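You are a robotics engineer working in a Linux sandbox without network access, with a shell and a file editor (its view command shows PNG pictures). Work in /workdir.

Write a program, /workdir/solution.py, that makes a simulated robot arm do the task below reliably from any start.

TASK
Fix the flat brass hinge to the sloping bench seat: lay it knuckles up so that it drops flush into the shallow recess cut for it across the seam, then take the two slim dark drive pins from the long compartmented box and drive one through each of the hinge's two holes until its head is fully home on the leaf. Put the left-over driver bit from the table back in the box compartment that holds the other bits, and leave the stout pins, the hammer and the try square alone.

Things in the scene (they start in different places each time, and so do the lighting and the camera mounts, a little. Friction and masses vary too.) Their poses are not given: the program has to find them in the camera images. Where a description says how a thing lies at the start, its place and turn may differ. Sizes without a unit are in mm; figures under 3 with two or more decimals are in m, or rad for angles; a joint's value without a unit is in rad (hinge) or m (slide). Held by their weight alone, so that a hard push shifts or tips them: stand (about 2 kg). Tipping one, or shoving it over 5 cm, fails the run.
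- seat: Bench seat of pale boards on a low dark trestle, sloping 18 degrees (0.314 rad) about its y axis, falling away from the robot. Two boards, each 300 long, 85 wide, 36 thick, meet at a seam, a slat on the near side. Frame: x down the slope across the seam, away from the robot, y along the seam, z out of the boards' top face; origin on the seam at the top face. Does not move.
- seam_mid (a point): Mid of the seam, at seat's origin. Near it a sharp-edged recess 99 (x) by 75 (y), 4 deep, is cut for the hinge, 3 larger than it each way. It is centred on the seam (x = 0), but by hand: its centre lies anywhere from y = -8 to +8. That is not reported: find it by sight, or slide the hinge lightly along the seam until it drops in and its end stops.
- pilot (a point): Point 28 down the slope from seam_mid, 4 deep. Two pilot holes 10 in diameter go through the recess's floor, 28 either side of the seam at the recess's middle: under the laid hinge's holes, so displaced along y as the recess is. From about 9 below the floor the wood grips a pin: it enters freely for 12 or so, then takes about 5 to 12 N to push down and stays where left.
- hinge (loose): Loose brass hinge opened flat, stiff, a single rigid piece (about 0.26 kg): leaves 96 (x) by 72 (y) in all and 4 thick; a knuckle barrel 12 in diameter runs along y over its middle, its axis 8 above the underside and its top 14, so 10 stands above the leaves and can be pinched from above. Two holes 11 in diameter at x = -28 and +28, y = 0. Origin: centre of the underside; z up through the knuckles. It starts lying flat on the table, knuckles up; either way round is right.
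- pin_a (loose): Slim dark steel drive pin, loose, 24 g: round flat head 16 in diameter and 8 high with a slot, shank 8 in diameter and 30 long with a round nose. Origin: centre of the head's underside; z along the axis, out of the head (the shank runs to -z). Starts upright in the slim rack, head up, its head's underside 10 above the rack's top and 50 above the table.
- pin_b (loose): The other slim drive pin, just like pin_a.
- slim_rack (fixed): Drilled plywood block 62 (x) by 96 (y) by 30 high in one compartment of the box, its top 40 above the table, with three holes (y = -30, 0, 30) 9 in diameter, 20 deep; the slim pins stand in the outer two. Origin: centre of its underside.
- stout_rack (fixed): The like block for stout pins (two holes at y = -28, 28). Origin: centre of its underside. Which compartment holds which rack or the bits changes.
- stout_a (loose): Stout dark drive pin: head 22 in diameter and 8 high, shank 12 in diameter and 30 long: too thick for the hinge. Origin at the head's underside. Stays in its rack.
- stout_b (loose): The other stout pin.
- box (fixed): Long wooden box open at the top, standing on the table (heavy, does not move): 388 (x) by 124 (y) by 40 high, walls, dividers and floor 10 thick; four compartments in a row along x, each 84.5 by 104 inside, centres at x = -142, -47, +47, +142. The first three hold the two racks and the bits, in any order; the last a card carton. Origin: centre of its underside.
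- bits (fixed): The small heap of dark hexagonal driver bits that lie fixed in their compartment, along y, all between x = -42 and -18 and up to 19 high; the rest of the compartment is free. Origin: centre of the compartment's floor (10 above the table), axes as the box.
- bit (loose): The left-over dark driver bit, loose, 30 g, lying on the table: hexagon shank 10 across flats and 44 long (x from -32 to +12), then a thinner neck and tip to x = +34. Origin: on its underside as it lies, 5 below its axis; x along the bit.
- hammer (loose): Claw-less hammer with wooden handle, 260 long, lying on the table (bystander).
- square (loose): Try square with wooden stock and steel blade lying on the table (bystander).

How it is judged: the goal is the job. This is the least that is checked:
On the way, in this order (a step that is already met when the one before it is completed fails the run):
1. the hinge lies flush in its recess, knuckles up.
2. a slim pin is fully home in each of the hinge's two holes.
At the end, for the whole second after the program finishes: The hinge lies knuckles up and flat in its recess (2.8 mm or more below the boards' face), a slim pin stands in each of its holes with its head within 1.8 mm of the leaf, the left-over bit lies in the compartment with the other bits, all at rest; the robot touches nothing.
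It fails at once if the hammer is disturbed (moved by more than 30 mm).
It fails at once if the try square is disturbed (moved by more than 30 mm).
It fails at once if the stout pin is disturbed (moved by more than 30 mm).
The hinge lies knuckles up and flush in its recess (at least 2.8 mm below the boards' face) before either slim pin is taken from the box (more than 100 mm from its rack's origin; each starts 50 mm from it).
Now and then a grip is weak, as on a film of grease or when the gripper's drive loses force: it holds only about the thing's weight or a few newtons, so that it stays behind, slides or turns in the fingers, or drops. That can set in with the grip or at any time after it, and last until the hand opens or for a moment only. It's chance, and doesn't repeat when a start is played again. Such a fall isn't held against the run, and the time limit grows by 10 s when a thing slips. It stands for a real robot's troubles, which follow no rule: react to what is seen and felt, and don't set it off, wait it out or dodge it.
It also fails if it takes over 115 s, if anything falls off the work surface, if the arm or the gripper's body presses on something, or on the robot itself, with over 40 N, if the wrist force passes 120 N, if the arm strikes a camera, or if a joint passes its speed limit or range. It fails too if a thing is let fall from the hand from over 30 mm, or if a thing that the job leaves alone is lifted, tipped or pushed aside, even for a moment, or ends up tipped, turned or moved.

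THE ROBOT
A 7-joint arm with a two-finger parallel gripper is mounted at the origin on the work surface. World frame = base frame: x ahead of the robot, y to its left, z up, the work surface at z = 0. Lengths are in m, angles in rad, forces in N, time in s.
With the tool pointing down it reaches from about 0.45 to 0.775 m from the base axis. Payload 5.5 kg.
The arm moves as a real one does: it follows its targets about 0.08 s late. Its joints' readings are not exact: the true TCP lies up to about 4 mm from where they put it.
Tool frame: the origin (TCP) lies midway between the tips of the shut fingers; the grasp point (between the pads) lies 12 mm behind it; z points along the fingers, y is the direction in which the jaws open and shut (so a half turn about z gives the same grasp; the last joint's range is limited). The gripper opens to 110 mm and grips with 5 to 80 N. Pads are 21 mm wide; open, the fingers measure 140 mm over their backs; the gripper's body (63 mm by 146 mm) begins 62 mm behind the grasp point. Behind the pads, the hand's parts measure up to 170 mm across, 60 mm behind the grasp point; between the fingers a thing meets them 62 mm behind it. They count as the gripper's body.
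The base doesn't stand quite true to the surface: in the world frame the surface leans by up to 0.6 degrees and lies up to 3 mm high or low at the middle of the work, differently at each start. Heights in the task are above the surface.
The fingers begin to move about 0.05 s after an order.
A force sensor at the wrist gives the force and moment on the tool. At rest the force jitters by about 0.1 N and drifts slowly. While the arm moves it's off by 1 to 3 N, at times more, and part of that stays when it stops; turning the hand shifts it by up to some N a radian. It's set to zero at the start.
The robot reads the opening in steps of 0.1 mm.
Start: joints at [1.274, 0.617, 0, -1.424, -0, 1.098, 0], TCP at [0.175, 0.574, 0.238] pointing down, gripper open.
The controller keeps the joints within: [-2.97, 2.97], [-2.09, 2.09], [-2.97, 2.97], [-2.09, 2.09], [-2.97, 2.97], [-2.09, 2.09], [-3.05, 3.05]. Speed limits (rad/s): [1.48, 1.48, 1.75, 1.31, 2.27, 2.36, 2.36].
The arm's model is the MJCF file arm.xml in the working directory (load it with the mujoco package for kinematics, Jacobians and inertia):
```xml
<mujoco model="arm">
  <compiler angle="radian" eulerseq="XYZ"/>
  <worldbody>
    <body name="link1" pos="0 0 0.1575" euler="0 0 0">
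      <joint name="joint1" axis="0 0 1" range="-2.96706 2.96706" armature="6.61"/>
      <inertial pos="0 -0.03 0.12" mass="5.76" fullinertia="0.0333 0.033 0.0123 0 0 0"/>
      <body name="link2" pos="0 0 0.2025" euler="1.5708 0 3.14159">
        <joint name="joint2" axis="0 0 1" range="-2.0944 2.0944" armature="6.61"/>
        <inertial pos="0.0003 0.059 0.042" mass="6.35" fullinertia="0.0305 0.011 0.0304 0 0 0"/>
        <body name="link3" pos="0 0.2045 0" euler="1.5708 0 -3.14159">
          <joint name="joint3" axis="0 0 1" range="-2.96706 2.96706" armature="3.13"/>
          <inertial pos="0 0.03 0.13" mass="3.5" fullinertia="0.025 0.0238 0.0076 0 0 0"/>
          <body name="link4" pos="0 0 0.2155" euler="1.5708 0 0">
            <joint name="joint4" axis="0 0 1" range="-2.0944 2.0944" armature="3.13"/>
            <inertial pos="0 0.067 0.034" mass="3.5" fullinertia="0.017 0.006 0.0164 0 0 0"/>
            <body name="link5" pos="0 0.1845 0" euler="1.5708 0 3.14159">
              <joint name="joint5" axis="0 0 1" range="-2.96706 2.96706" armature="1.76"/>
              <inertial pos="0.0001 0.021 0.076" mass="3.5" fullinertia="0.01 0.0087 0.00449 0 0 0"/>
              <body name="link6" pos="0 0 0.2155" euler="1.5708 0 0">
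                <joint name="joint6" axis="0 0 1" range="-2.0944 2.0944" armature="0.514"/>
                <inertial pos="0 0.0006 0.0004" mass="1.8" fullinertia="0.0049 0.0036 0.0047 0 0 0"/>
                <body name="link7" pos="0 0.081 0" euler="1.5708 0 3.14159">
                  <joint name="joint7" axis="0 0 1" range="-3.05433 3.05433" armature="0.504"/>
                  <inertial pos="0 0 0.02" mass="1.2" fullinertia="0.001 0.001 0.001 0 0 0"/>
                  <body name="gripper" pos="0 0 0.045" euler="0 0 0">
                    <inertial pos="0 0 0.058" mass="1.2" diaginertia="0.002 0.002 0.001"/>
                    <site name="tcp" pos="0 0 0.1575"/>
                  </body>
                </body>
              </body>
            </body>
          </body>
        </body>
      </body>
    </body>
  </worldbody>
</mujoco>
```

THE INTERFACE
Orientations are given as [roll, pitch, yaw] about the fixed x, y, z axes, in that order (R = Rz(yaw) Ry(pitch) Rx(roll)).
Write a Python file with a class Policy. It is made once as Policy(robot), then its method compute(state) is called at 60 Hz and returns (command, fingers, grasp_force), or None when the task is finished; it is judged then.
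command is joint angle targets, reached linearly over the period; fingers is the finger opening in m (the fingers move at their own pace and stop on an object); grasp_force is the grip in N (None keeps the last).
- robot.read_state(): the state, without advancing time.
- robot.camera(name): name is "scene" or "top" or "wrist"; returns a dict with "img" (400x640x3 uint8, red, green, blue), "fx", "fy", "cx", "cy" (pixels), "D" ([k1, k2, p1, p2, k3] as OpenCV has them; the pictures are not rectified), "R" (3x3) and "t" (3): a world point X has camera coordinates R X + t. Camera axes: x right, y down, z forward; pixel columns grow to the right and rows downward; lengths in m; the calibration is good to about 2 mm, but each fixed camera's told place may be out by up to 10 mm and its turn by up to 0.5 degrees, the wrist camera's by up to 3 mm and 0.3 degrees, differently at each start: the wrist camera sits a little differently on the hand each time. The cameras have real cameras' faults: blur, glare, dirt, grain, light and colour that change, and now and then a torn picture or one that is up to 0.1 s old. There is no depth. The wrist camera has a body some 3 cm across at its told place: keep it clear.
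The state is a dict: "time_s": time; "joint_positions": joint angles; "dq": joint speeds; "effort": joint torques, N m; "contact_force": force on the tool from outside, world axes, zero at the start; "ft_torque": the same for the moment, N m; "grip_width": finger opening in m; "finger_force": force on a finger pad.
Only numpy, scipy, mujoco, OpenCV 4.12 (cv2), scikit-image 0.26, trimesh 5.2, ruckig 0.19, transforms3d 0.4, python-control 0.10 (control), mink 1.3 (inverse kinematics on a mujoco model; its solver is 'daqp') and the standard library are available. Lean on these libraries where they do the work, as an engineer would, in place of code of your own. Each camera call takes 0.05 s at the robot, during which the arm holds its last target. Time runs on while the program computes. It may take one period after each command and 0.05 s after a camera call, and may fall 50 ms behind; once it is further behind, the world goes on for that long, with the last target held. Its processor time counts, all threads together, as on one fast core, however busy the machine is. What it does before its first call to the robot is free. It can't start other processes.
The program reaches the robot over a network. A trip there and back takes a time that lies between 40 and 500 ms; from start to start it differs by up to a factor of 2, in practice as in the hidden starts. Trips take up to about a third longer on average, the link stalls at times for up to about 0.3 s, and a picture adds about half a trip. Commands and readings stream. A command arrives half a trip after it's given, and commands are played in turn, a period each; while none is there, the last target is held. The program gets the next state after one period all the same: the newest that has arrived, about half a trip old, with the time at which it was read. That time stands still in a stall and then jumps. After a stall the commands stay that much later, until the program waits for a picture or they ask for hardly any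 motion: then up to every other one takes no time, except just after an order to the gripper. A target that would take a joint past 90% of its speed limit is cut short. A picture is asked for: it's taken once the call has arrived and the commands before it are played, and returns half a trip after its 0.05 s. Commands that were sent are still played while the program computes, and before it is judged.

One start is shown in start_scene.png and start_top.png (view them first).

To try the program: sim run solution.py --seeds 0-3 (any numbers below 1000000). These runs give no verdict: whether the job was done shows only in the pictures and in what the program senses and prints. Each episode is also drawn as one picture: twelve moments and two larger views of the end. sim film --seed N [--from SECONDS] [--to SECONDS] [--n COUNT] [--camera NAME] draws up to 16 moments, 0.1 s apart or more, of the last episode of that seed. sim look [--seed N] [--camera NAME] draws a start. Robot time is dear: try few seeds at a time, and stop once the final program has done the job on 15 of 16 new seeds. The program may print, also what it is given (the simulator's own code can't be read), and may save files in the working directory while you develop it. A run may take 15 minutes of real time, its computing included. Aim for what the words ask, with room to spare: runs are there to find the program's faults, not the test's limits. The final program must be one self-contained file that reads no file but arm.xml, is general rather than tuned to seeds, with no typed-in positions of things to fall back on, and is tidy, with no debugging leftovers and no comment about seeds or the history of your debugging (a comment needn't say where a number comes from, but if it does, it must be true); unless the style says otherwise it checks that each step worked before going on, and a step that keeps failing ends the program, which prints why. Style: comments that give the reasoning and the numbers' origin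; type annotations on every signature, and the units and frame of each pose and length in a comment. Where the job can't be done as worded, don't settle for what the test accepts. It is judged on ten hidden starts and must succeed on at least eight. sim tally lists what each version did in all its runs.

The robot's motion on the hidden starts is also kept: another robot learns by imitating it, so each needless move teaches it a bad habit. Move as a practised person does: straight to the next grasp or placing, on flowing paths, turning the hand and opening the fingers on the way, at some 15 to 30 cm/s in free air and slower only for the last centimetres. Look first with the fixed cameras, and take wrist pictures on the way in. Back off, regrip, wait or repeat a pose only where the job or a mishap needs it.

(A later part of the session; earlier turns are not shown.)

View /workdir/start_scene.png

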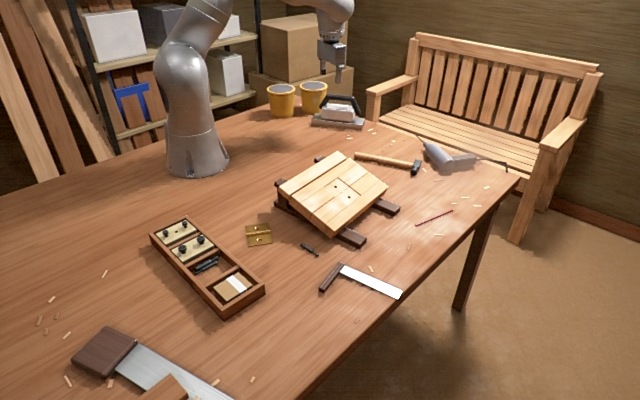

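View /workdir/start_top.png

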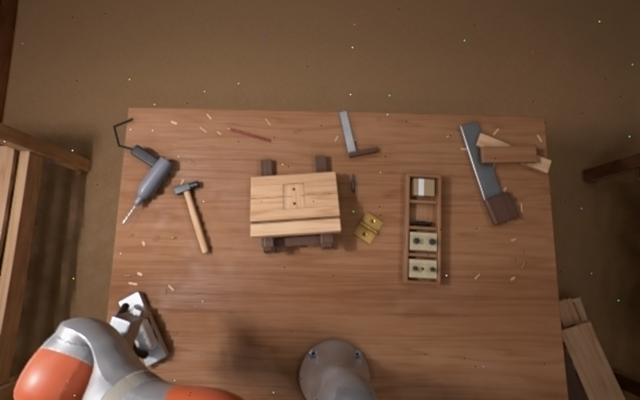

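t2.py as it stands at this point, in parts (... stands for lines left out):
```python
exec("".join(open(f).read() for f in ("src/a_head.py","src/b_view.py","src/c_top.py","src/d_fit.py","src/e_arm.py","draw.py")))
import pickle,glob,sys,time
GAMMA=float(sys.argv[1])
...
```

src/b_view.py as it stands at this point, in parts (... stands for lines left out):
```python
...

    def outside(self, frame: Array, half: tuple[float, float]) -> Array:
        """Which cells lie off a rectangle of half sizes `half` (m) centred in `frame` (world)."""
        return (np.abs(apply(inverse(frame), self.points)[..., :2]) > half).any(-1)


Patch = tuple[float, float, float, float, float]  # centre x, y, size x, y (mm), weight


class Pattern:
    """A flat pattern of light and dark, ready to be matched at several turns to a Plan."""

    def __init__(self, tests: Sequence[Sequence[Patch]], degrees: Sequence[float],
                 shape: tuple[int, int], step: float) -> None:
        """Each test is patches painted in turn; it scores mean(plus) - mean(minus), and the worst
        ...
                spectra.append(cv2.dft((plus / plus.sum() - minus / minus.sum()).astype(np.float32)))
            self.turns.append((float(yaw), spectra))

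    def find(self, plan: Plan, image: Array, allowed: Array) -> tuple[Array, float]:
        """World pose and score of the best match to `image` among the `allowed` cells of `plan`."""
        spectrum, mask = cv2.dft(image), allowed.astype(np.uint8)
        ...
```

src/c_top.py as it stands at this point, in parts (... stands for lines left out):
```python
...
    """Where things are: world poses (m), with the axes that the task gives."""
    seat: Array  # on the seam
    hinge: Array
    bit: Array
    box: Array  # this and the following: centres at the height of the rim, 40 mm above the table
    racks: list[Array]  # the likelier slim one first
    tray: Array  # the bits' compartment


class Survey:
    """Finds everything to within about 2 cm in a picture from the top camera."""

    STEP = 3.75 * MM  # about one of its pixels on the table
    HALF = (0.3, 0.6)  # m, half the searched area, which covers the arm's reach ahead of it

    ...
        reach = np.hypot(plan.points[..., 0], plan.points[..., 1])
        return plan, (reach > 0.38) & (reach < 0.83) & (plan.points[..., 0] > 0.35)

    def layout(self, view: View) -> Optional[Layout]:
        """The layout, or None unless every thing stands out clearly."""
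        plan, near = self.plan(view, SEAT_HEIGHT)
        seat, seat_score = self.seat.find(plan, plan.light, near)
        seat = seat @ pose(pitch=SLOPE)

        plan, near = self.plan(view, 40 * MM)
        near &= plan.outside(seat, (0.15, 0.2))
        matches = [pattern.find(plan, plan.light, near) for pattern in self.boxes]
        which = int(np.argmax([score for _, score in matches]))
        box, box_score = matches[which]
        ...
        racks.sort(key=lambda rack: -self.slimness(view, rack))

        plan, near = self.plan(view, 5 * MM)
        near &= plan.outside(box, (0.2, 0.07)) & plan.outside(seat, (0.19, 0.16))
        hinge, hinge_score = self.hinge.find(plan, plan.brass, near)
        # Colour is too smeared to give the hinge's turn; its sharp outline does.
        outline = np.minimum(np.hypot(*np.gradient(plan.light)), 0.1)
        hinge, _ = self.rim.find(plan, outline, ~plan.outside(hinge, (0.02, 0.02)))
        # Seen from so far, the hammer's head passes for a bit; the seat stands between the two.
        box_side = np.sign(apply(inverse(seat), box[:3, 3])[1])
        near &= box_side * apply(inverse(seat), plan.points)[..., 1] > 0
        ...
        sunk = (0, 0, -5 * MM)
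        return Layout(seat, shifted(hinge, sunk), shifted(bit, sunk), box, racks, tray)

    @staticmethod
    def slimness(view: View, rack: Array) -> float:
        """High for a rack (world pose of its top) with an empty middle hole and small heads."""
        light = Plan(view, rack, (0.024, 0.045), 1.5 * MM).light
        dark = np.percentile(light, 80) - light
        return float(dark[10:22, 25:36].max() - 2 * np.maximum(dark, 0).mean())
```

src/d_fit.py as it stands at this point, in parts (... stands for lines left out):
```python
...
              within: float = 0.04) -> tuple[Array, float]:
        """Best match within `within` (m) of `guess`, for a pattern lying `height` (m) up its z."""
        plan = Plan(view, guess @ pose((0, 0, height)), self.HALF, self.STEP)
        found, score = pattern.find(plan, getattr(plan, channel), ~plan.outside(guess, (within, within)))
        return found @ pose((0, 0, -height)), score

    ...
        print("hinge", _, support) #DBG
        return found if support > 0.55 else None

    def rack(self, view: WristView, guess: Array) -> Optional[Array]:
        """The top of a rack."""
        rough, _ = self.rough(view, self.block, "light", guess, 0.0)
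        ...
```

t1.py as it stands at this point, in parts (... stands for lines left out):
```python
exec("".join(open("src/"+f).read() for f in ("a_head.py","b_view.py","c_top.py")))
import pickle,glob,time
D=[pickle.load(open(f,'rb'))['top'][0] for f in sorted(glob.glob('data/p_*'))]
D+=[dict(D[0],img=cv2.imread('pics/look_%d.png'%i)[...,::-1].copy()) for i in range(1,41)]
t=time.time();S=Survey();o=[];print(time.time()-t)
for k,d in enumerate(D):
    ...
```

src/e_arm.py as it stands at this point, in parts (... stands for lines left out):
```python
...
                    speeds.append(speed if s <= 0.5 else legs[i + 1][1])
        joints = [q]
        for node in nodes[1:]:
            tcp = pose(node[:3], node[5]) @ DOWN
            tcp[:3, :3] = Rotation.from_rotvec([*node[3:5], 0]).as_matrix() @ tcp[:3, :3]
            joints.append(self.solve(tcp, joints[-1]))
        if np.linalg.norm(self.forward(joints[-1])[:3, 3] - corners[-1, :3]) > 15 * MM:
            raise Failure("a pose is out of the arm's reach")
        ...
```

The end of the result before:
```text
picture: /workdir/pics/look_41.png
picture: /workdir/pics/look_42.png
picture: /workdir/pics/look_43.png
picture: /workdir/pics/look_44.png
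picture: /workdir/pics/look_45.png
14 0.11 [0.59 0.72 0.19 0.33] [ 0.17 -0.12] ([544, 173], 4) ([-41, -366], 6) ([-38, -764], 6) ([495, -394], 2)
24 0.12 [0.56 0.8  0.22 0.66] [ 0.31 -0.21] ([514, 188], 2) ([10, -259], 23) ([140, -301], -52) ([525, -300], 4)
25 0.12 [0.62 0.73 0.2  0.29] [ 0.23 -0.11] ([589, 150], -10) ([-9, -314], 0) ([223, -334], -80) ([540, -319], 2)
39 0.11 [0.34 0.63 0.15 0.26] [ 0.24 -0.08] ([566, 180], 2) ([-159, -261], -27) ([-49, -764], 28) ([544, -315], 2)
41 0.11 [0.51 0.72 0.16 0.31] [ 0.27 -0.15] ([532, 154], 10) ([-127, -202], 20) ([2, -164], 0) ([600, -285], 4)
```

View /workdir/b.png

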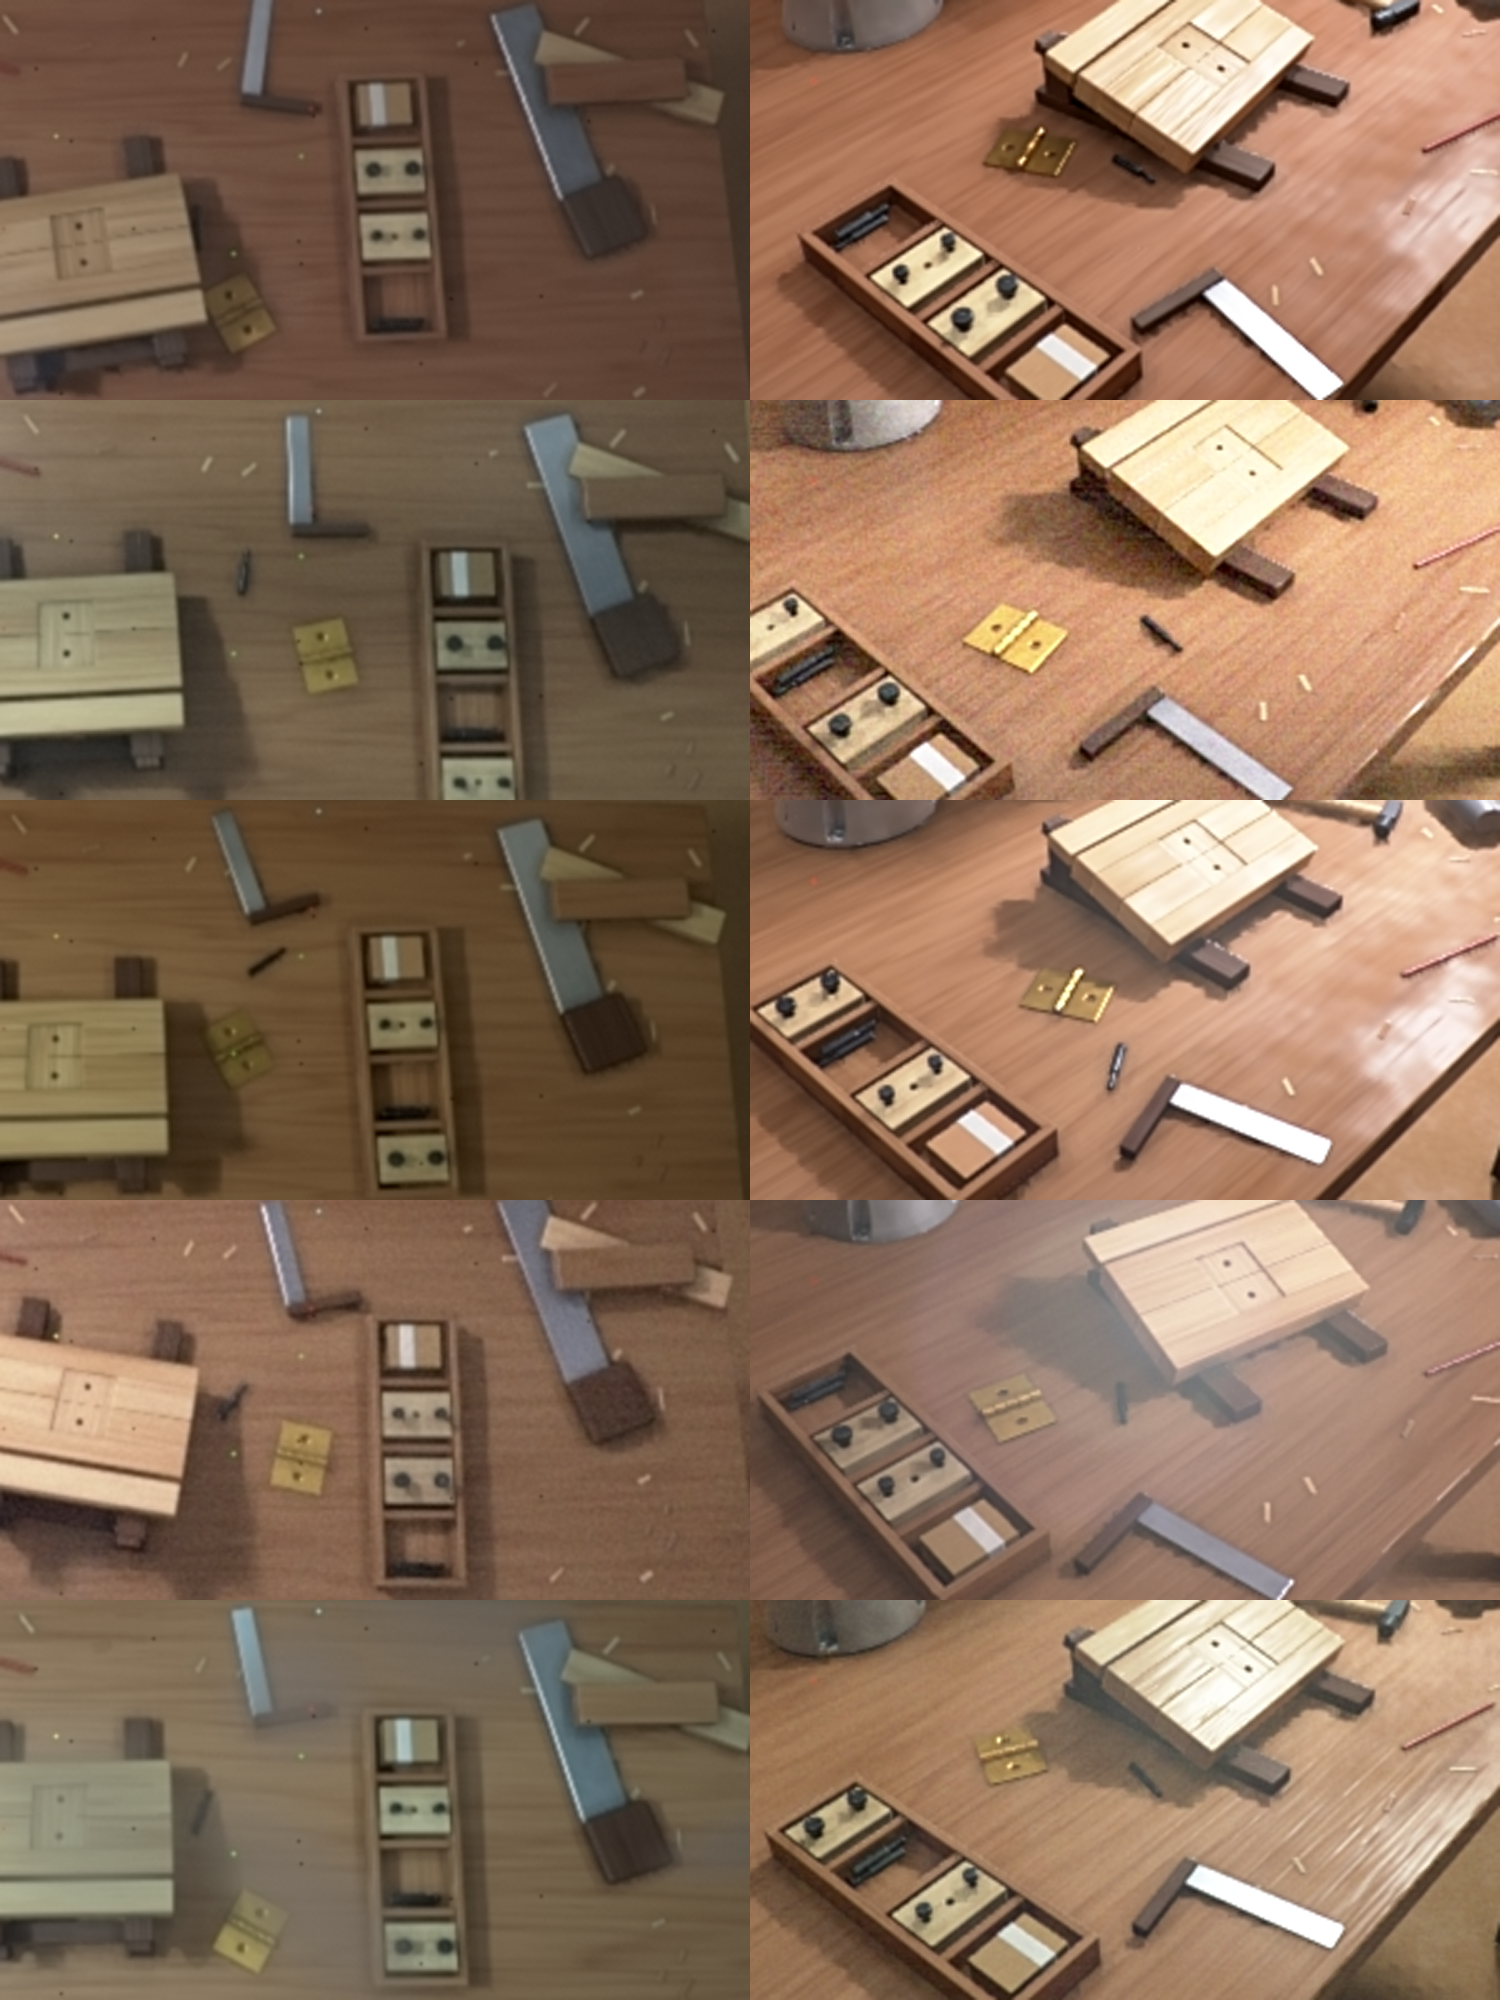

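```bash
cd /workdir; python - <<'E'
def sub(f,a,b):
    s=open(f).read(); assert a in s,(f,a); open(f,'w').write(s.replace(a,b))
f='src/b_view.py'
s=open(f).read(); i=s.index("    def find(self, plan")
open(f,'w').write(s[:i]+'''    def match(self, image: Array) -> tuple[Array, Array]:
        """For each cell of a plan's `image`: the best score of any turn, and that turn (rad)."""
        spectrum = cv2.dft(image)
        best, turn = np.full_like(image, -np.inf), np.zeros_like(image)
        for yaw, spectra in self.turns:
            score = np.min([cv2.idft(cv2.mulSpectrums(spectrum, s, 0, conjB=True),
                                     flags=cv2.DFT_SCALE | cv2.DFT_REAL_OUTPUT) for s in spectra], 0)
            turn[score > best] = yaw
            np.maximum(best, score, out=best)
        return best, turn


''')
sub(f,'''> half).any(-1)
''','''> half).any(-1)

    def best(self, score: Array, turn: Array, allowed: Array) -> tuple[Array, float]:
        """World pose and score of the best of the `allowed` cells, given a Pattern's match."""
        score = np.where(allowed, score, -np.inf)
        cell = np.unravel_index(score.argmax(), score.shape)
        found = self.frame @ pose(yaw=turn[cell])
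        found[:3, 3] = self.points[cell]
        return found, float(score[cell])
''')
f='src/c_top.py'
sub(f,"self.seat.find(plan, plan.light, near)","plan.best(*self.seat.match(plan.light), near)")
sub(f,"pattern.find(plan, plan.light, near)","plan.best(*pattern.match(plan.light), near)")
sub(f,"self.hinge.find(plan, plan.brass, near)","plan.best(*self.hinge.match(plan.brass), near)")
sub(f,"self.rim.find(plan, outline, ~","plan.best(*self.rim.match(outline), ~")
sub(f,"plan.outside(seat, (0.19, 0.16))","plan.outside(seat, (0.19, 0.15))")
s=open(f).read(); i=s.index("        # Seen from so far"); j=s.index("    @staticmethod")
open(f,'w').write(s[:i]+'''        if min(seat_score, box_score, 2 * hinge_score) < 0.15:
            return None
        # Seen from so far, the hammer's head passes for a bit; the seat stands between the two.
        box_side = np.sign(apply(inverse(seat), box[:3, 3])[1])
        near &= box_side * apply(inverse(seat), plan.points)[..., 1] > 0
        bits = self.bits(plan, side, near & plan.outside(hinge, (0.048, 0.036)))
        return Layout(seat, shifted(hinge, (0, 0, -5 * MM)), bits, box, racks, tray)

    def bits(self, plan: Plan, side: View, allowed: Array) -> list[Array]:
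        """The likeliest world poses of the bit, best first. It is only 3 pixels wide and may lie in
        the seat's shadow, so the scene camera (`side`), good to some 2 cm, has a say as well."""
        score, turn = self.bit.match(plan.red)
        second, _ = self.bit.match(self.plan(side, 5 * MM)[0].red)
        second = cv2.dilate(np.where(allowed, second, 0), np.ones((13, 13), np.uint8))
        score = np.sqrt(np.maximum(score, 0.02) * np.maximum(second, 0.02))
        self.scores = [] #DBG
        found = []
        for _ in range(3):
            bit, sc = plan.best(score, turn, allowed)
            self.scores.append(sc) #DBG
            found.append(shifted(bit, (0, 0, -5 * MM)))
            allowed = allowed & plan.outside(bit, (0.05, 0.05))
        return found

'''+s[j:])
sub(f,"def layout(self, view: View)","def layout(self, view: View, side: View)")
sub(f,'"""The layout, or None unless every thing stands out clearly."""','"""The layout from the top camera\'s `view`, or None unless things stand out clearly."""')
sub(f,"    bit: Array\n","    bits: list[Array]  # where the loose bit may be, the likeliest first\n")
sub('src/d_fit.py',"pattern.find(plan, getattr(plan, channel), ~","plan.best(*pattern.match(getattr(plan, channel)), ~")
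E
cat > t1.py <<'E'
exec("".join(open("src/"+f).read() for f in ("a_head.py","b_view.py","c_top.py")))
import pickle,glob,time
D=[pickle.load(open(f,'rb')) for f in sorted(glob.glob('data/p_*'))];D=[(d['top'][0],d['scene'][0]) for d in D]
rd=lambda c,i:dict(c,img=cv2.imread('pics/look_%d.png'%i)[...,::-1].copy())
D+=[(rd(D[0][0],s-9),rd(D[0][1],41+i)) for i,s in enumerate((41,14,24,25,39))]
S=Survey()
for a,b in D:
    t=time.time();L=S.layout(View(a),View(b));print(round(time.time()-t,2),np.round(S.scores,2),[(apply(inverse(L.seat@pose(pitch=-SLOPE)),x[:3,3])[:2]*1000).round().tolist() for x in L.bits])
E
python t1.py
cat > src/f_hand.py <<'E'
class Bench:
    """What stands on the table, for keeping the hand clear of it."""

    def __init__(self, seat: Array, box: Array) -> None:
        """World poses (m) of the seat's origin and of the centre of the box's rim."""
        self.seat, self.box = seat, box
        self.marks: list[Array] = []  # points of the table's surface (world, m) seen from close up

    def table(self, xy: Array) -> float:
        """Height (m) of the table at a world x, y (m): a plane through the marks, held near to level."""
        if not self.marks:
            return 0.0
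        marks = np.array(self.marks)
        # A mark is good to 0.7 mm and the lean is about 0.005 rad, hence the weight of 0.14 m.
        rows = np.vstack([np.c_[np.ones(len(marks)), marks[:, :2] - xy], 0.14 * np.eye(3)[1:]])
        return float(np.linalg.lstsq(rows, np.r_[marks[:, 2], 0, 0], rcond=None)[0][0])

    def floor(self, point: Array) -> float:
        """Lowest height (m) at which the TCP may travel at a world point (m). The fingers and what
        they hold reach 60 mm sideways and 35 down; the body 110 sideways, but 74 higher up."""
        height = 0.06
        x, y, _ = apply(inverse(self.seat), point)
        for margin, above in ((0.065, 0.065), (0.115, -0.02)):
            if -0.19 - margin < x < 0.085 + margin and abs(y) < 0.15 + margin:
                height = max(height, self.seat[2, 3] - np.clip(x, -0.14, 0.085) * np.sin(SLOPE) + above)
        x, y, _ = apply(inverse(self.box), point)
        if abs(x) < 0.25 and abs(y) < 0.12:
            height = max(height, self.box[2, 3] + 0.075)  # the pins' heads stand 18 mm above the rim
        return height

    def clearance(self, tcp: Array, opening: float) -> float:
        """Least gap (m) between the seat or box and the hand as it comes down its own axis to `tcp`
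        (world pose) with the fingers `opening` (m) apart."""
        level = self.seat @ pose(pitch=-SLOPE)
        boards = [rectangle(112, 150, z)[:, :3] - (0.027, 0, 0) for z in (0, -36)]  # with the slat
        trestle = [rectangle(165, 122, -55)[:, :3] - (0.025, 0, 0), rectangle(20, 122, 15)[:, :3] - (0.17, 0, 0)]
        box = [rectangle(194, 62, 0)[:, :3], rectangle(150, 41, 18)[:, :3]]
        points = np.vstack([apply(frame, np.vstack(part)) for frame, part in
                            ((self.seat, boards), (level, trestle), (self.box, box))])
        points = apply(inverse(tcp), points) / MM
        half = opening / 2 / MM
        # x, y ranges and how far down each part reaches (mm, tool frame): fingers, body, wrist, and
        # the camera with its line of sight.
        parts = [(-11, 11, -half - 15, half + 15, 0), (-32, 32, -max(73, half + 30), max(73, half + 30), -72),
                 (-65, 65, -65, 65, -150), (-105, -55, -40, 5, -60)]
        gaps = [np.max([x0 - points[:, 0], points[:, 0] - x1, y0 - points[:, 1], points[:, 1] - y1,
                        points[:, 2] - z], 0).min() for x0, x1, y0, y1, z in parts]
        return min(gaps) * MM


class Slipped(Exception):
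    """The fingers have closed on nothing: what they held has gone."""


class Hand:
    """The robot's basic moves. Each is a Script, so that the job reads from top to bottom."""

    def __init__(self, robot: Any, arm: Arm) -> None:
        self.robot, self.arm = robot, arm
        self.state = robot.read_state()
        self.q = np.array(self.state["joint_positions"], float)  # rad, the last target given
        self.opening, self.grip = 0.11, 40.0  # m, N
        self.held_width = 0.0  # m; closing to less than this means that the load has gone
        self.mount_error = np.zeros(3)  # m, tool frame
        self.forces: deque[Array] = deque(maxlen=3)  # N, world: the latest readings

    def sense(self, state: dict) -> None:
        """Takes in the newest state."""
        self.state = state
        self.forces.append(np.array(state["contact_force"]))

    @property
    def target(self) -> Array:
        """World pose that the TCP was last sent to."""
        return self.arm.forward(self.q)

    @property
    def tcp(self) -> Array:
        """World pose of the TCP as last reported, some 0.3 s behind the target."""
        return self.arm.forward(np.array(self.state["joint_positions"]))

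    @property
    def force(self) -> Array:
        """Force on the tool (N, world), smoothed over three readings."""
        return np.mean(self.forces, 0)

    def command(self) -> Command:
        """The present targets."""
        return self.q.copy(), self.opening, self.grip

    def wait(self, seconds: float) -> Script:
        """Holds still."""
        for _ in range(round(seconds / DT)):
            yield self.command()

    def empty(self) -> bool:
        """Whether the fingers have closed past the thing they should hold."""
        return self.state["grip_width"] < self.held_width

    def move(self, legs: Sequence[Leg], blend: float = 0.07) -> Script:
        """Flows through the legs in free air; brakes and raises Slipped if the load goes."""
        path = self.arm.path(self.q, legs, blend)
        for i, self.q in enumerate(path):
            yield self.command()
            if self.empty():
                for at in i + np.cumsum(np.linspace(1, 0, 14)):
                    self.q = np.array([np.interp(at, np.arange(len(path)), j) for j in path.T])
                    yield self.command()
                raise Slipped

    def feel(self, legs: Sequence[Leg], limit: float, up: Optional[Array] = None) -> Script:
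        """Follows the legs until pushed back by `limit` (N) along `up` (world; by default back along
        the tool). Returns whether it was; the target is then set back to where that happened."""
        up = -legs[-1][0][:3, 2] if up is None else up
        path = self.arm.path(self.q, legs, 0.01)
        zero, count = self.force, 0
        for i in range(len(path) + 40):  # readings lag: go on listening until the arm has arrived
            self.q = path[min(i, len(path) - 1)]
            yield self.command()
            count = count + 1 if (self.force - zero) @ up > limit else 0
            if count >= 2:
                for self.q in np.linspace(self.q, self.state["joint_positions"], 5)[1:]:
                    yield self.command()
                return True
            if i >= len(path) and np.abs(self.q - self.state["joint_positions"]).max() < 3e-4:
                break
        return False

    def close(self, grip: float, width: float) -> Script:
        """Grips with `grip` (N) a thing `width` (m) across."""
        self.opening, self.grip, self.held_width = 0.0, grip, width - 4 * MM
        yield from self.wait(0.35)

    def release(self, opening: float) -> Script:
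        """Opens the fingers to `opening` (m) and gives them time to let go."""
        self.opening, self.held_width = opening, 0.0
        yield from self.wait(0.2)

    def look(self) -> Script:
        """Returns a wrist picture, once the arm's lag and a picture's possible age have passed."""
        yield from self.wait(0.13)
        shot = self.robot.camera("wrist")
        self.sense(self.robot.read_state())
        view = WristView(shot, self.tcp, self.state["grip_width"], self.mount_error)
        VIEWS.append(view) #DBG
        return view

    def find(self, finder: Callable[[WristView], Any], tries: int = 2) -> Script:
        """Returns what `finder` makes of a wrist picture, taking another if one is spoilt."""
        for _ in range(tries):
            found = finder((yield from self.look()))
            if found is not None:
                return found
        return None


E
cat > src/g_job.py <<'E'
def above(tcp: Array, height: float) -> Array:
    """A TCP pose (world) drawn back along the tool by `height` (m)."""
    return tcp @ pose((0, 0, -height))


@dataclass
class Grasp:
    """A way to take hold of a thing."""
    hold: Array  # the TCP's pose in the thing's frame (m)
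    width: float  # m, the thing between the pads
    opening: float  # m, the fingers on the way in
    cost: float = 0.0  # how much worse than the plain grasp it is


def pinches(place: Sequence[float], turn: float, width: float, opening: float, cost: float = 0.0) -> list[Grasp]:
    """Grasps from above with the pads' lowest corner at `place` (m, the thing's frame) and the tool's
    x at `turn` (rad) or opposite, upright or leaning in the pads' plane to get past an obstacle."""
    return [Grasp(pose(np.add(place, (0, 0, 10.5 * MM * abs(np.sin(lean)))), turn + flip, lean) @ DOWN,
                  width, opening, cost + 4 * abs(lean))
            for flip in (0, np.pi) for lean in np.radians([0, -8, 8, -16, 16, -24, 24])]


# The knuckles are pinched with the finger tips 1.3 mm above the leaves, 2.7 below the barrel's axis.
HINGE_GRASPS = pinches((0, 0, 5.3 * MM), np.pi / 2, 12 * MM, 26 * MM)
# The bit is taken across its shank, or end to end where the seat leaves the hand no room for that.
BIT_GRASPS = (pinches((-4 * MM, 0, 2 * MM), 0.0, 10 * MM, 24 * MM)
              + pinches((MM, 0, 1.5 * MM), np.pi / 2, 66 * MM, 78 * MM, 2.5))
# A pin is held by the top 5.3 mm of its head, so that it can be driven home without a regrip.
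PIN_GRASP = Grasp(pose((0, 0, 2.7 * MM), np.pi) @ DOWN, 16 * MM, 28 * MM)
ATTEMPTS = 4


class Policy:
    """The job, step by step."""

    def __init__(self, robot: Any) -> None:
        self.survey, self.close_up, arm = Survey(), CloseUp(), Arm()
        self.hand = Hand(robot, arm)
        self.script = self.job()

    def compute(self, state: dict) -> Optional[Command]:
        """The next command, or None when the job is done or has to be given up."""
        self.hand.sense(state)
        try:
            return next(self.script, None)
        except Failure as why:
            print(f"Giving up: {why}.")
            return None

    def job(self) -> Script:
        """Hinge, both pins, bit."""
        self.find_layout()
        yield from self.find_recess()
        yield from self.fit_hinge()
        # The lower hole first: its pin then is not in the background when the second one is sighted.
        for hole_x in (28 * MM, -28 * MM):
            yield from self.fit_pin(hole_x)
        yield from self.stow_bit()
        print("Done: hinge laid, both pins home, bit put away.")

    # ---- getting about

    def route(self, goal: Array, rise: float = 0.0, drop: float = 0.0) -> list[Leg]:
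        """Legs to the TCP pose `goal` (world) over the seat and box, leaving straight back along the
        tool for at least `rise` (m) and arriving straight along it for at least `drop` (m)."""
        def cleared(tcp: Array, least: float) -> Array:
            """`tcp` drawn back by `least` (m), or further if that is what makes it safe to travel."""
            while above(tcp, least)[2, 3] < self.bench.floor(above(tcp, least)[:3, 3]):
                least += 0.01
            return above(tcp, least)

        start = self.hand.target
        first, last = cleared(start, rise), cleared(goal, drop)
        ends = np.array([Arm.coordinates(first), Arm.coordinates(last)])
        line = np.linspace(*ends, 21)[1:-1]
        lack = np.array([self.bench.floor(node[:3]) - node[2] for node in line])
        corners = [first, last, goal]
        if lack.max() > 0:
            top = line[np.round(np.average(np.arange(19), weights=np.maximum(lack, 0) ** 2)).astype(int)]
            corners.insert(1, shifted(Arm.tcp_at(top), (0, 0, 1.3 * lack.max())))
        legs, previous = [], start
        for corner in corners:
            if not np.allclose(corner, previous, atol=1e-4):
                legs.append((corner, CRUISE))
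            previous = corner
        return legs or [(goal, CRUISE)]

    def choose(self, thing: Array, grasps: Sequence[Grasp], heading: float) -> Grasp:
        """The plainest grasp of `thing` (world pose) that keeps the hand 10 mm clear, is within
        reach, and has the tool's x near to `heading` (rad, world)."""
        def cost(grasp: Grasp) -> float:
            """In radians of needless turning, or what is as bad."""
            tcp = thing @ grasp.hold
            cramped = max(0.0, 0.01 - self.bench.clearance(tcp, grasp.opening))
            turning = abs(Arm.coordinates(tcp)[5] - heading)
            return grasp.cost + 0.5 * turning + cramped / MM + 50 * (not Arm.reaches(above(tcp, 0.06)))

        grasp = min(grasps, key=cost)
        log("grasp", grasp.cost, grasp.width, self.bench.clearance(thing @ grasp.hold, grasp.opening)) #DBG
        return grasp

    def hover(self, tcp: Array, height: float) -> Array:
        """World pose at least `height` (m) back from `tcp` to take a picture from, safe even if the
        things' places are still 2 cm out."""
        while above(tcp, height)[2, 3] < self.bench.floor(above(tcp, height)[:3, 3]) - 0.03:
            height += 0.01
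        return above(tcp, height)

    def take(self, tcp: Array, grasp: Grasp, grip: float, legs: Sequence[Leg] = ()) -> Script:
        """Comes down to `tcp` (world pose), after any other legs, and grips with `grip` (N)."""
        hand = self.hand
        hand.opening = grasp.opening
        if not legs:
            gap = np.linalg.norm(hand.target[:3, 3] - tcp[:3, 3])
            legs = [(above(tcp, 0.55 * gap), 0.2)]
        yield from hand.move([*legs, (above(tcp, 0.02), 0.2), (tcp, CAREFUL)], 0.04)
        yield from hand.close(grip, grasp.width)

    # ---- looking

    def find_layout(self) -> None:
        """Looks with the fixed cameras while the arm is still out of their way."""
        for _ in range(ATTEMPTS):
            layout = self.survey.layout(*(View(self.hand.robot.camera(name)) for name in ("top", "scene")))
            if layout is not None:
                self.layout, self.bench = layout, Bench(layout.seat, layout.box)
                return
        raise Failure("the top camera does not show the seat, the box and the hinge")

    def find_recess(self) -> Script:
        """On the way to the hinge, sights the empty recess with the hand turned as it will lay it, so
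        that the errors of arm and camera cancel. The pads, dark on the pale boards, show how the
        camera sits on the hand."""
        hand, seat = self.hand, self.layout.seat
        hand.opening = 70 * MM
        yield from hand.move(self.route(seat @ pose((0, 0, 0.075), np.pi / 2) @ DOWN))
        for _ in range(ATTEMPTS):
            view = yield from hand.look()
            error = self.close_up.mount_error(view)
            if error is not None:
                recess = self.close_up.recess(WristView(view.shot, view.tcp, view.opening, error), seat)
                if recess is not None:
                    break
        else:
            raise Failure("the wrist camera does not show the finger pads and the pilot holes")
        hand.mount_error, self.recess = error, recess
        log("mount", error * 1000, "recess", recess[:3, 3] * 1000) #DBG
        self.bench.marks.append(recess[:3, 3] - (0, 0, SEAT_HEIGHT))

    # ---- the hinge

    def fit_hinge(self) -> Script:
        """Lays the hinge in the recess."""
        hand = self.hand
        heading = Arm.coordinates(self.recess @ pose(yaw=np.pi / 2) @ DOWN)[5]
        guess = shifted(self.layout.hinge, (0, 0, self.bench.table(self.layout.hinge[:2, 3])))
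        grasp = self.choose(guess, HINGE_GRASPS, heading)
        hand.opening = grasp.opening
        yield from hand.move(self.route(self.hover(guess @ grasp.hold, 0.09)))
        hinge = yield from hand.find(lambda view: self.close_up.hinge(view, guess))
        if hinge is None:
            raise Failure("the wrist camera does not show the hinge")
        self.bench.marks.append(hinge[:3, 3])
        error = np.r_[(hinge - guess)[:2, 3], 0]
        self.layout.correct(error)
        self.bench.seat = self.recess @ pose((0, np.clip(apply(inverse(self.recess), self.layout.seat[:3, 3])[1], -0.008, 0.008), 0))
        self.bench.box = self.layout.box
        grasp = self.choose(hinge, HINGE_GRASPS, heading)
        yield from self.take(hinge @ grasp.hold, grasp, 60.0)
        yield from self.lay_hinge(grasp)

    def lay_hinge(self, grasp: Grasp) -> Script:
        """Carries the hinge over, lowers it, lets go. Returns whether it lies flush."""
        hand = self.hand
        laid = self.recess @ pose((0, 0, -4 * MM), np.pi / 2 - yaw_of(grasp.hold))
        up = laid[:3, 2]
        yield from hand.move(self.route(shifted(laid @ grasp.hold, 0.03 * up), 0.04, 0.015))
        held = yield from hand.find(lambda view: self.close_up.held_hinge(view, view.tcp @ inverse(grasp.hold)))
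        log("held hinge", None if held is None else vec(grasp.hold @ inverse(hand.tcp) @ held)) #DBG
        tcp = laid @ inverse(held) @ hand.tcp
        touched = yield from hand.feel([(shifted(tcp, 0.012 * up), CAREFUL), (shifted(tcp, 0.006 * up), CAREFUL),
                                        (shifted(tcp, -0.001 * up), 0.012)], 7.0, up)
        log("touched", touched, (hand.tcp - tcp)[:3, 3] @ up * 1000) #DBG
        yield from hand.release(grasp.opening)
        hinge = yield from hand.find(lambda view: self.close_up.held_hinge(view, laid))
        log("laid", vec(inverse(laid) @ hinge)) #DBG
        self.hinge = hinge @ pose(yaw=-round(yaw_of(inverse(self.recess) @ hinge) / np.pi) * np.pi)

    # ---- the pins

    def fit_pin(self, hole_x: float) -> Script:
        """Takes a slim pin and drives it into the hole at `hole_x` (m, the recess's frame)."""
        hand = self.hand
        hand.opening = PIN_GRASP.opening
        if hole_x > 0:
            rack = shifted(self.layout.racks[0], (0, 0, self.bench.table(self.layout.racks[0][:2, 3])))
            yield from hand.move(self.route(above(rack @ pose((0, 0.03, 0.01)) @ PIN_GRASP.hold, 0.065), 0.03))
            view = yield from hand.look()
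            found = self.close_up.rack(view, rack)
            self.bench.marks.append(found[:3, 3] - (0, 0, 0.04))
            self.layout.tray = found @ inverse(self.layout.racks[0]) @ self.layout.tray
            self.pins = [self.close_up.standing_pin(view, found @ pose((0, y, 0.01))) for y in (0.03, -0.03)]
            log("pins", [vec(inverse(found) @ p) for p in self.pins], np.array(self.bench.marks) * 1000) #DBG
            yield from self.take(self.pins.pop(0) @ PIN_GRASP.hold, PIN_GRASP, 50.0)
        else:
            tcp = self.pins.pop(0) @ PIN_GRASP.hold
            yield from self.take(tcp, PIN_GRASP, 50.0, self.route(above(tcp, 0.06), 0.03))
        home = self.recess @ pose((hole_x, 0, 0))
        up = home[:3, 2]
        yield from hand.move(self.route(above(home @ PIN_GRASP.hold, 0.055), 0.06, 0.015))
        view = yield from hand.look()
        pin = self.close_up.held_pin(view, view.tcp @ inverse(PIN_GRASP.hold))
        hinge = self.close_up.laid_hinge(view, self.hinge)
        log("held pin", vec(PIN_GRASP.hold @ inverse(view.tcp) @ pin), "hinge", vec(inverse(self.hinge) @ hinge)) #DBG
        home = shifted(home, (hinge - self.hinge)[:3, 3])
        tcp = home @ inverse(pin) @ view.tcp
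        touched = yield from hand.feel([(shifted(tcp, 0.042 * up), CAREFUL), (shifted(tcp, 0.034 * up), CAREFUL), (shifted(tcp, 0.003 * up), 0.025),
                                        (shifted(tcp, -0.002 * up), 0.007)], 22.0, up)
        log("touched", touched, (hand.tcp - tcp)[:3, 3] @ up * 1000) #DBG
        yield from hand.release(PIN_GRASP.opening)
        yield from hand.look() #DBG

    # ---- the bit

    def stow_bit(self) -> Script:
        """Puts the loose bit beside the others."""
        hand = self.hand
        guess = shifted(self.layout.bits[0], (0, 0, self.bench.table(self.layout.bits[0][:2, 3])))
        grasp = self.choose(guess, BIT_GRASPS, np.pi)
        yield from hand.move(self.route(self.hover(guess @ grasp.hold, 0.09), 0.03))
        bit = yield from hand.find(lambda view: self.close_up.bit(view, guess))
        log("bit", vec(inverse(guess) @ bit)) #DBG
        grasp = self.choose(bit, BIT_GRASPS, Arm.coordinates(hand.target)[5])
        yield from self.take(bit @ grasp.hold, grasp, 40.0)
        heading = Arm.coordinates(hand.target)[5]
        spots = [self.layout.tray @ pose((0.012, 0, -0.03), turn) @ pose((-MM, 0, 0)) for turn in (np.pi / 2, -np.pi / 2)]
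        spot = min(spots, key=lambda s: abs(Arm.coordinates(s @ grasp.hold)[5] - heading) + 9 * (not Arm.reaches(s @ grasp.hold)))
        tcp = spot @ grasp.hold
        yield from hand.move([*self.route(shifted(tcp, (0, 0, 0.045)), 0.04, 0.04), (shifted(tcp, (0, 0, 0.002)), CAREFUL)])
        yield from hand.release(grasp.width + 6 * MM)
        yield from hand.move([(above(tcp, 0.04), 0.12), (above(tcp, 0.09), 0.2)])
        view = yield from hand.look()
        bit = self.close_up.bit(view, spot)
        log("stowed", None if bit is None else vec(inverse(spot) @ bit)) #DBG
E
python - <<'E'
def sub(f,a,b):
    s=open(f).read(); assert a in s,(f,a); open(f,'w').write(s.replace(a,b))
f='/workdir/src/e_arm.py'
s=open(f).read(); i=s.index("    @staticmethod\n    def spin"); j=s.index("    def path(")
open(f,'w').write(s[:i]+'''    @staticmethod
    def tcp_at(coordinates: Array) -> Array:
        """The TCP pose (world, m) that has these `coordinates`."""
        tcp = pose(coordinates[:3], coordinates[5]) @ DOWN
        tcp[:3, :3] = Rotation.from_rotvec([*coordinates[3:5], 0]).as_matrix() @ tcp[:3, :3]
        return tcp

    @staticmethod
    def reaches(tcp: Array) -> bool:
        """Whether a TCP pose (world, m) is comfortably within reach. From arm.xml: the wrist lies
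        0.2835 m behind the TCP, the shoulder 0.36 m up, and the straight arm spans 0.82 m."""
        stretch = np.linalg.norm(apply(tcp, (0, 0, -0.2835)) - (0, 0, 0.36))
        joint_7 = np.arctan2(tcp[1, 3], tcp[0, 3]) + np.pi - Arm.coordinates(tcp)[5]
        return bool(0.42 < stretch < 0.81 and abs(joint_7) < 2.85)

'''+s[j:])
sub(f,'''            tcp = pose(node[:3], node[5]) @ DOWN
            tcp[:3, :3] = Rotation.from_rotvec([*node[3:5], 0]).as_matrix() @ tcp[:3, :3]
            joints.append(self.solve(tcp, joints[-1]))''','''            joints.append(self.solve(self.tcp_at(node), joints[-1]))''')
sub('/workdir/src/c_top.py','''    tray: Array  # the bits' compartment
''','''    tray: Array  # the bits' compartment

    def correct(self, error: Array) -> None:
        """Moves everything by the top camera's `error` (m, world), once a closer look has shown it."""
        for frame in (self.seat, self.hinge, self.box, self.tray, *self.bits, *self.racks):
            frame[:3, 3] += error
''')
sub('/workdir/src/d_fit.py','''    def rack(self''','''    @staticmethod
    def held_hinge(view: WristView, guess: Array) -> Optional[Array]:
        found, support = view.fit(HINGE, guess, (2, 3, 2, 3, 3, 2), 8.0)
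        print("held hinge", support) #DBG
        return found if support > 0.55 else None

    @staticmethod
    def laid_hinge(view: WristView, guess: Array) -> Optional[Array]:
        found, support = view.fit(HINGE, guess, (1.5, 1.5, 0.7, 0, 0, 1), 5.0)
        print("laid hinge", support) #DBG
        return found if support > 0.45 else None

    @staticmethod
    def held_pin(view: WristView, guess: Array) -> Optional[Array]:
        found, support = view.fit(pin_outline(view.eye(guess), True), guess, (2, 0.5, 0.7, 1, 3, 0), 6.0)
        print("held pin", support) #DBG
        return found if support > 0.45 else None

    def rack(self''')
E
cat > src/z_dev.py <<'E'


import pickle,time,traceback
np.set_printoptions(precision=2,suppress=True,linewidth=150)
VIEWS=[];LOG=[];MARK=[];CUR=[None]
def vec(T): return np.r_[T[:3,3]*1000,np.degrees(Rotation.from_matrix(T[:3,:3]).as_euler('xyz'))].round(2)
def log(*a):
    print('%.1f'%CUR[0].hand.state['time_s'],*a); MARK.append((len(LOG),str(a[0])))
_P=Policy
class Policy(_P):
    def __init__(s,r):
        super().__init__(r);CUR[0]=s;s.name='data/r_%d.pkl'%(time.time()*1000);print(s.name)
    def inject(s,c): return c
    def compute(s,st):
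        try: c=super().compute(st)
        except Exception: traceback.print_exc(limit=-3,file=__import__('sys').stdout); c=None
        if c is not None: c=s.inject(c); LOG.append((st,c))
        if c is None or len(LOG)%600==0:
            pickle.dump(dict(log=LOG,mark=MARK,views=[dict(shot=v.shot,tcp=v.tcp,opening=v.opening,dbg=getattr(v,'dbg',[])) for v in VIEWS],err=s.hand.mount_error,recess=getattr(s,'recess',None)),open(s.name,'wb'))
        return c
E
cat > build.sh <<'E'
cd /workdir; cat src/[a-g]_*.py src/z_dev.py > dev.py; cat src/[a-g]_*.py | grep -v '#DBG' > solution.py
E
sh build.sh; sim run dev.py --seeds 0-1
```

```text
0.2 [0.64 0.22 0.2 ] [[193.0, -297.0], [-64.0, -502.0], [-60.0, -567.0]]
0.2 [0.44 0.27 0.22] [[42.0, -351.0], [211.0, -392.0], [190.0, -450.0]]
0.21 [0.56 0.35 0.31] [[42.0, -410.0], [-243.0, -607.0], [225.0, -421.0]]
0.23 [0.53 0.24 0.19] [[33.0, -313.0], [161.0, -308.0], [-25.0, -551.0]]
0.23 [0.5  0.3  0.29] [[-28.0, -258.0], [155.0, -291.0], [106.0, -308.0]]
0.22 [0.57 0.33 0.28] [[109.0, -335.0], [179.0, -303.0], [196.0, -354.0]]
0.21 [0.37 0.24 0.24] [[9.0, -282.0], [99.0, -362.0], [129.0, -296.0]]
0.26 [0.38 0.29 0.24] [[-4.0, -207.0], [137.0, -299.0], [191.0, -261.0]]
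0.26 [0.42 0.36 0.29] [[2.0, -164.0], [176.0, -278.0], [158.0, -333.0]]
0.24 [0.46 0.29 0.27] [[91.0, -258.0], [-38.0, -764.0], [219.0, -365.0]]
0.24 [0.47 0.32 0.3 ] [[140.0, -301.0], [233.0, -305.0], [228.0, -361.0]]
0.21 [0.22 0.21 0.19] [[223.0, -334.0], [43.0, -202.0], [201.0, -277.0]]
0.25 [0.23 0.22 0.2 ] [[12.0, -192.0], [-49.0, -764.0], [178.0, -261.0]]
seed 0: ran (37.38 s, 0.18 s of it while the program computed)
  peaks (forces smoothed over 0.04 s; joint_speed as a share of its limit): {'wrist_N': 35.86, 'joint_speed': 0.68}
  printed:
    data/r_1799216853904.pkl
    pads 0.9807692307692307
    recess 1.208794116973877 0.9583333333333334
    3.5 mount [-1.86  1.15  0.23] recess [562.1  223.07  78.52]
    3.5 grasp 0.0 0.012 0.014573067424904253
    hinge 0.3474879264831543 0.93125
    5.8 grasp 0.0 0.012 0.013818949351045036
    held hinge 0.7735849056603774
    9.8 held hinge [-0.08  0.4  -0.29  0.61 -0.7   0.19]
    11.1 touched True -0.3647722026097292
    held hinge 0.8888888888888888
    11.7 laid [ 1.19 -1.46  0.73  0.58 -0.24 -0.04]
    rack 1.0849339962005615 0.9846153846153847
    pin 0.78125
    pin 0.96875
    14.8 pins [array([ 0.27, 29.3 , 10.  ,  0.  ,  0.  , -0.  ]), array([  0.27, -29.95,  10.  ,   0.  ,   0.  ,  -0.  ])] [[ 562.1   223.07   -1.48]
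     [ 506.3  -137.29   -0.8 ]
     [ 375.4  -298.16   -0.08]]
    held pin 0.65
    laid hinge 0.7395833333333334
    19.1 held pin [ 0.38 -0.   -0.11  0.24  2.01  0.  ] hinge [ 0.45  0.91  0.69 -0.    0.   -0.01]
    21.9 touched False -1.752089679767574
    held pin 0.9411764705882353
    laid hinge 0.7152777777777778
    29.7 held pin [-0.18 -0.52 -0.28 -0.1   1.53 -0.  ] hinge [ 0.    1.11  1.2  -0.    0.   -0.2 ]
    32.6 touched True -0.30538742603641644
    33.2 grasp 0.0 0.01 0.03314574140376046
    bit 0.8019739389419556 [0.425, 0.3875]
    bit 0.7965337634086609 [0.4625, 0.375]
    Traceback (most recent call last):
      File "/workdir/dev.py", line 798, in compute
        return next(self.script, None)
      File "/workdir/dev.py", line 811, in job
        yield from self.stow_bit()
      File "/workdir/dev.py", line 985, in stow_bit
        log("bit", vec(inverse(guess) @ bit)) #DBG
                       ~~~~~~~~~~~~~~~^~~~~
    ValueError: matmul: Input operand 1 does not have enough dimensions (has 0, gufunc core with signature (n?,k),(k,m?)->(n?,m?) requires 1)
seed 1: ran (42.61 s, 0.28 s of it while the program computed)
  peaks (forces smoothed over 0.04 s; joint_speed as a share of its limit): {'wrist_N': 52.73, 'joint_speed': 0.7}
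  printed:
    data/r_1799216853840.pkl
    pads 0.7692307692307693
    recess 1.8103750944137573 0.8125
    4.0 mount [-0.18 -0.86  1.89] recess [635.25 204.48  72.44]
    4.0 grasp 0.0 0.012 0.011244084253904732
    hinge 0.33563655614852905 0.86875
    6.3 grasp 0.0 0.012 0.010646230639883712
    held hinge 0.8037383177570093
    10.3 held hinge [ 0.74  0.28 -1.22  0.07  0.52  0.11]
    11.8 touched False -0.8235440195079711
    held hinge 0.8875
    12.5 laid [-2.41 -0.24 -1.45  0.09 -1.17  0.28]
    rack 1.0908160209655762 0.6416666666666667
    pin 1.0
    pin 1.0
    15.3 pins [array([-2.57, 29.87, 10.  ,  0.  ,  0.  ,  0.  ]), array([ -2.73, -29.91,  10.  ,   0.  ,   0.  ,   0.  ])] [[ 635.25  204.48   -7.56]
     [ 533.34 -106.36   -4.36]
     [ 549.58 -265.19   -3.84]]
    held pin 1.0
    laid hinge 0.7666666666666667
    19.5 held pin [-0.18  0.02 -0.07  0.14  1.54  0.  ] hinge [ 1.21 -0.71  0.4  -0.    0.   -0.06]
    22.8 touched False -1.057480503886983
    held pin 1.0
    laid hinge 0.5833333333333334
    30.0 held pin [ 1.95 -0.58 -0.43 -0.53  2.42 -0.  ] hinge [ 2.08 -0.52  0.81 -0.    0.   -0.11]
    32.4 touched True 2.5325997052761555
    33.2 grasp 0.0 0.01 0.028965989284346093
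    bit 1.2809314727783203 [0.75, 0.4375]
    35.6 bit [4.73 0.63 0.48 0.   0.   0.82]
    35.6 grasp 0.0 0.01 0.02944711906208066
    bit 0.6185671091079712 [0.203125, 0.12121212121212122]
    41.1 stowed None
    Done: hinge laid, both pins home, bit put away.
seed 0 drawn, picture: /workdir/pics/film_14_0.png
seed 1 drawn, picture: /workdir/pics/film_14_1.png
2 run
```

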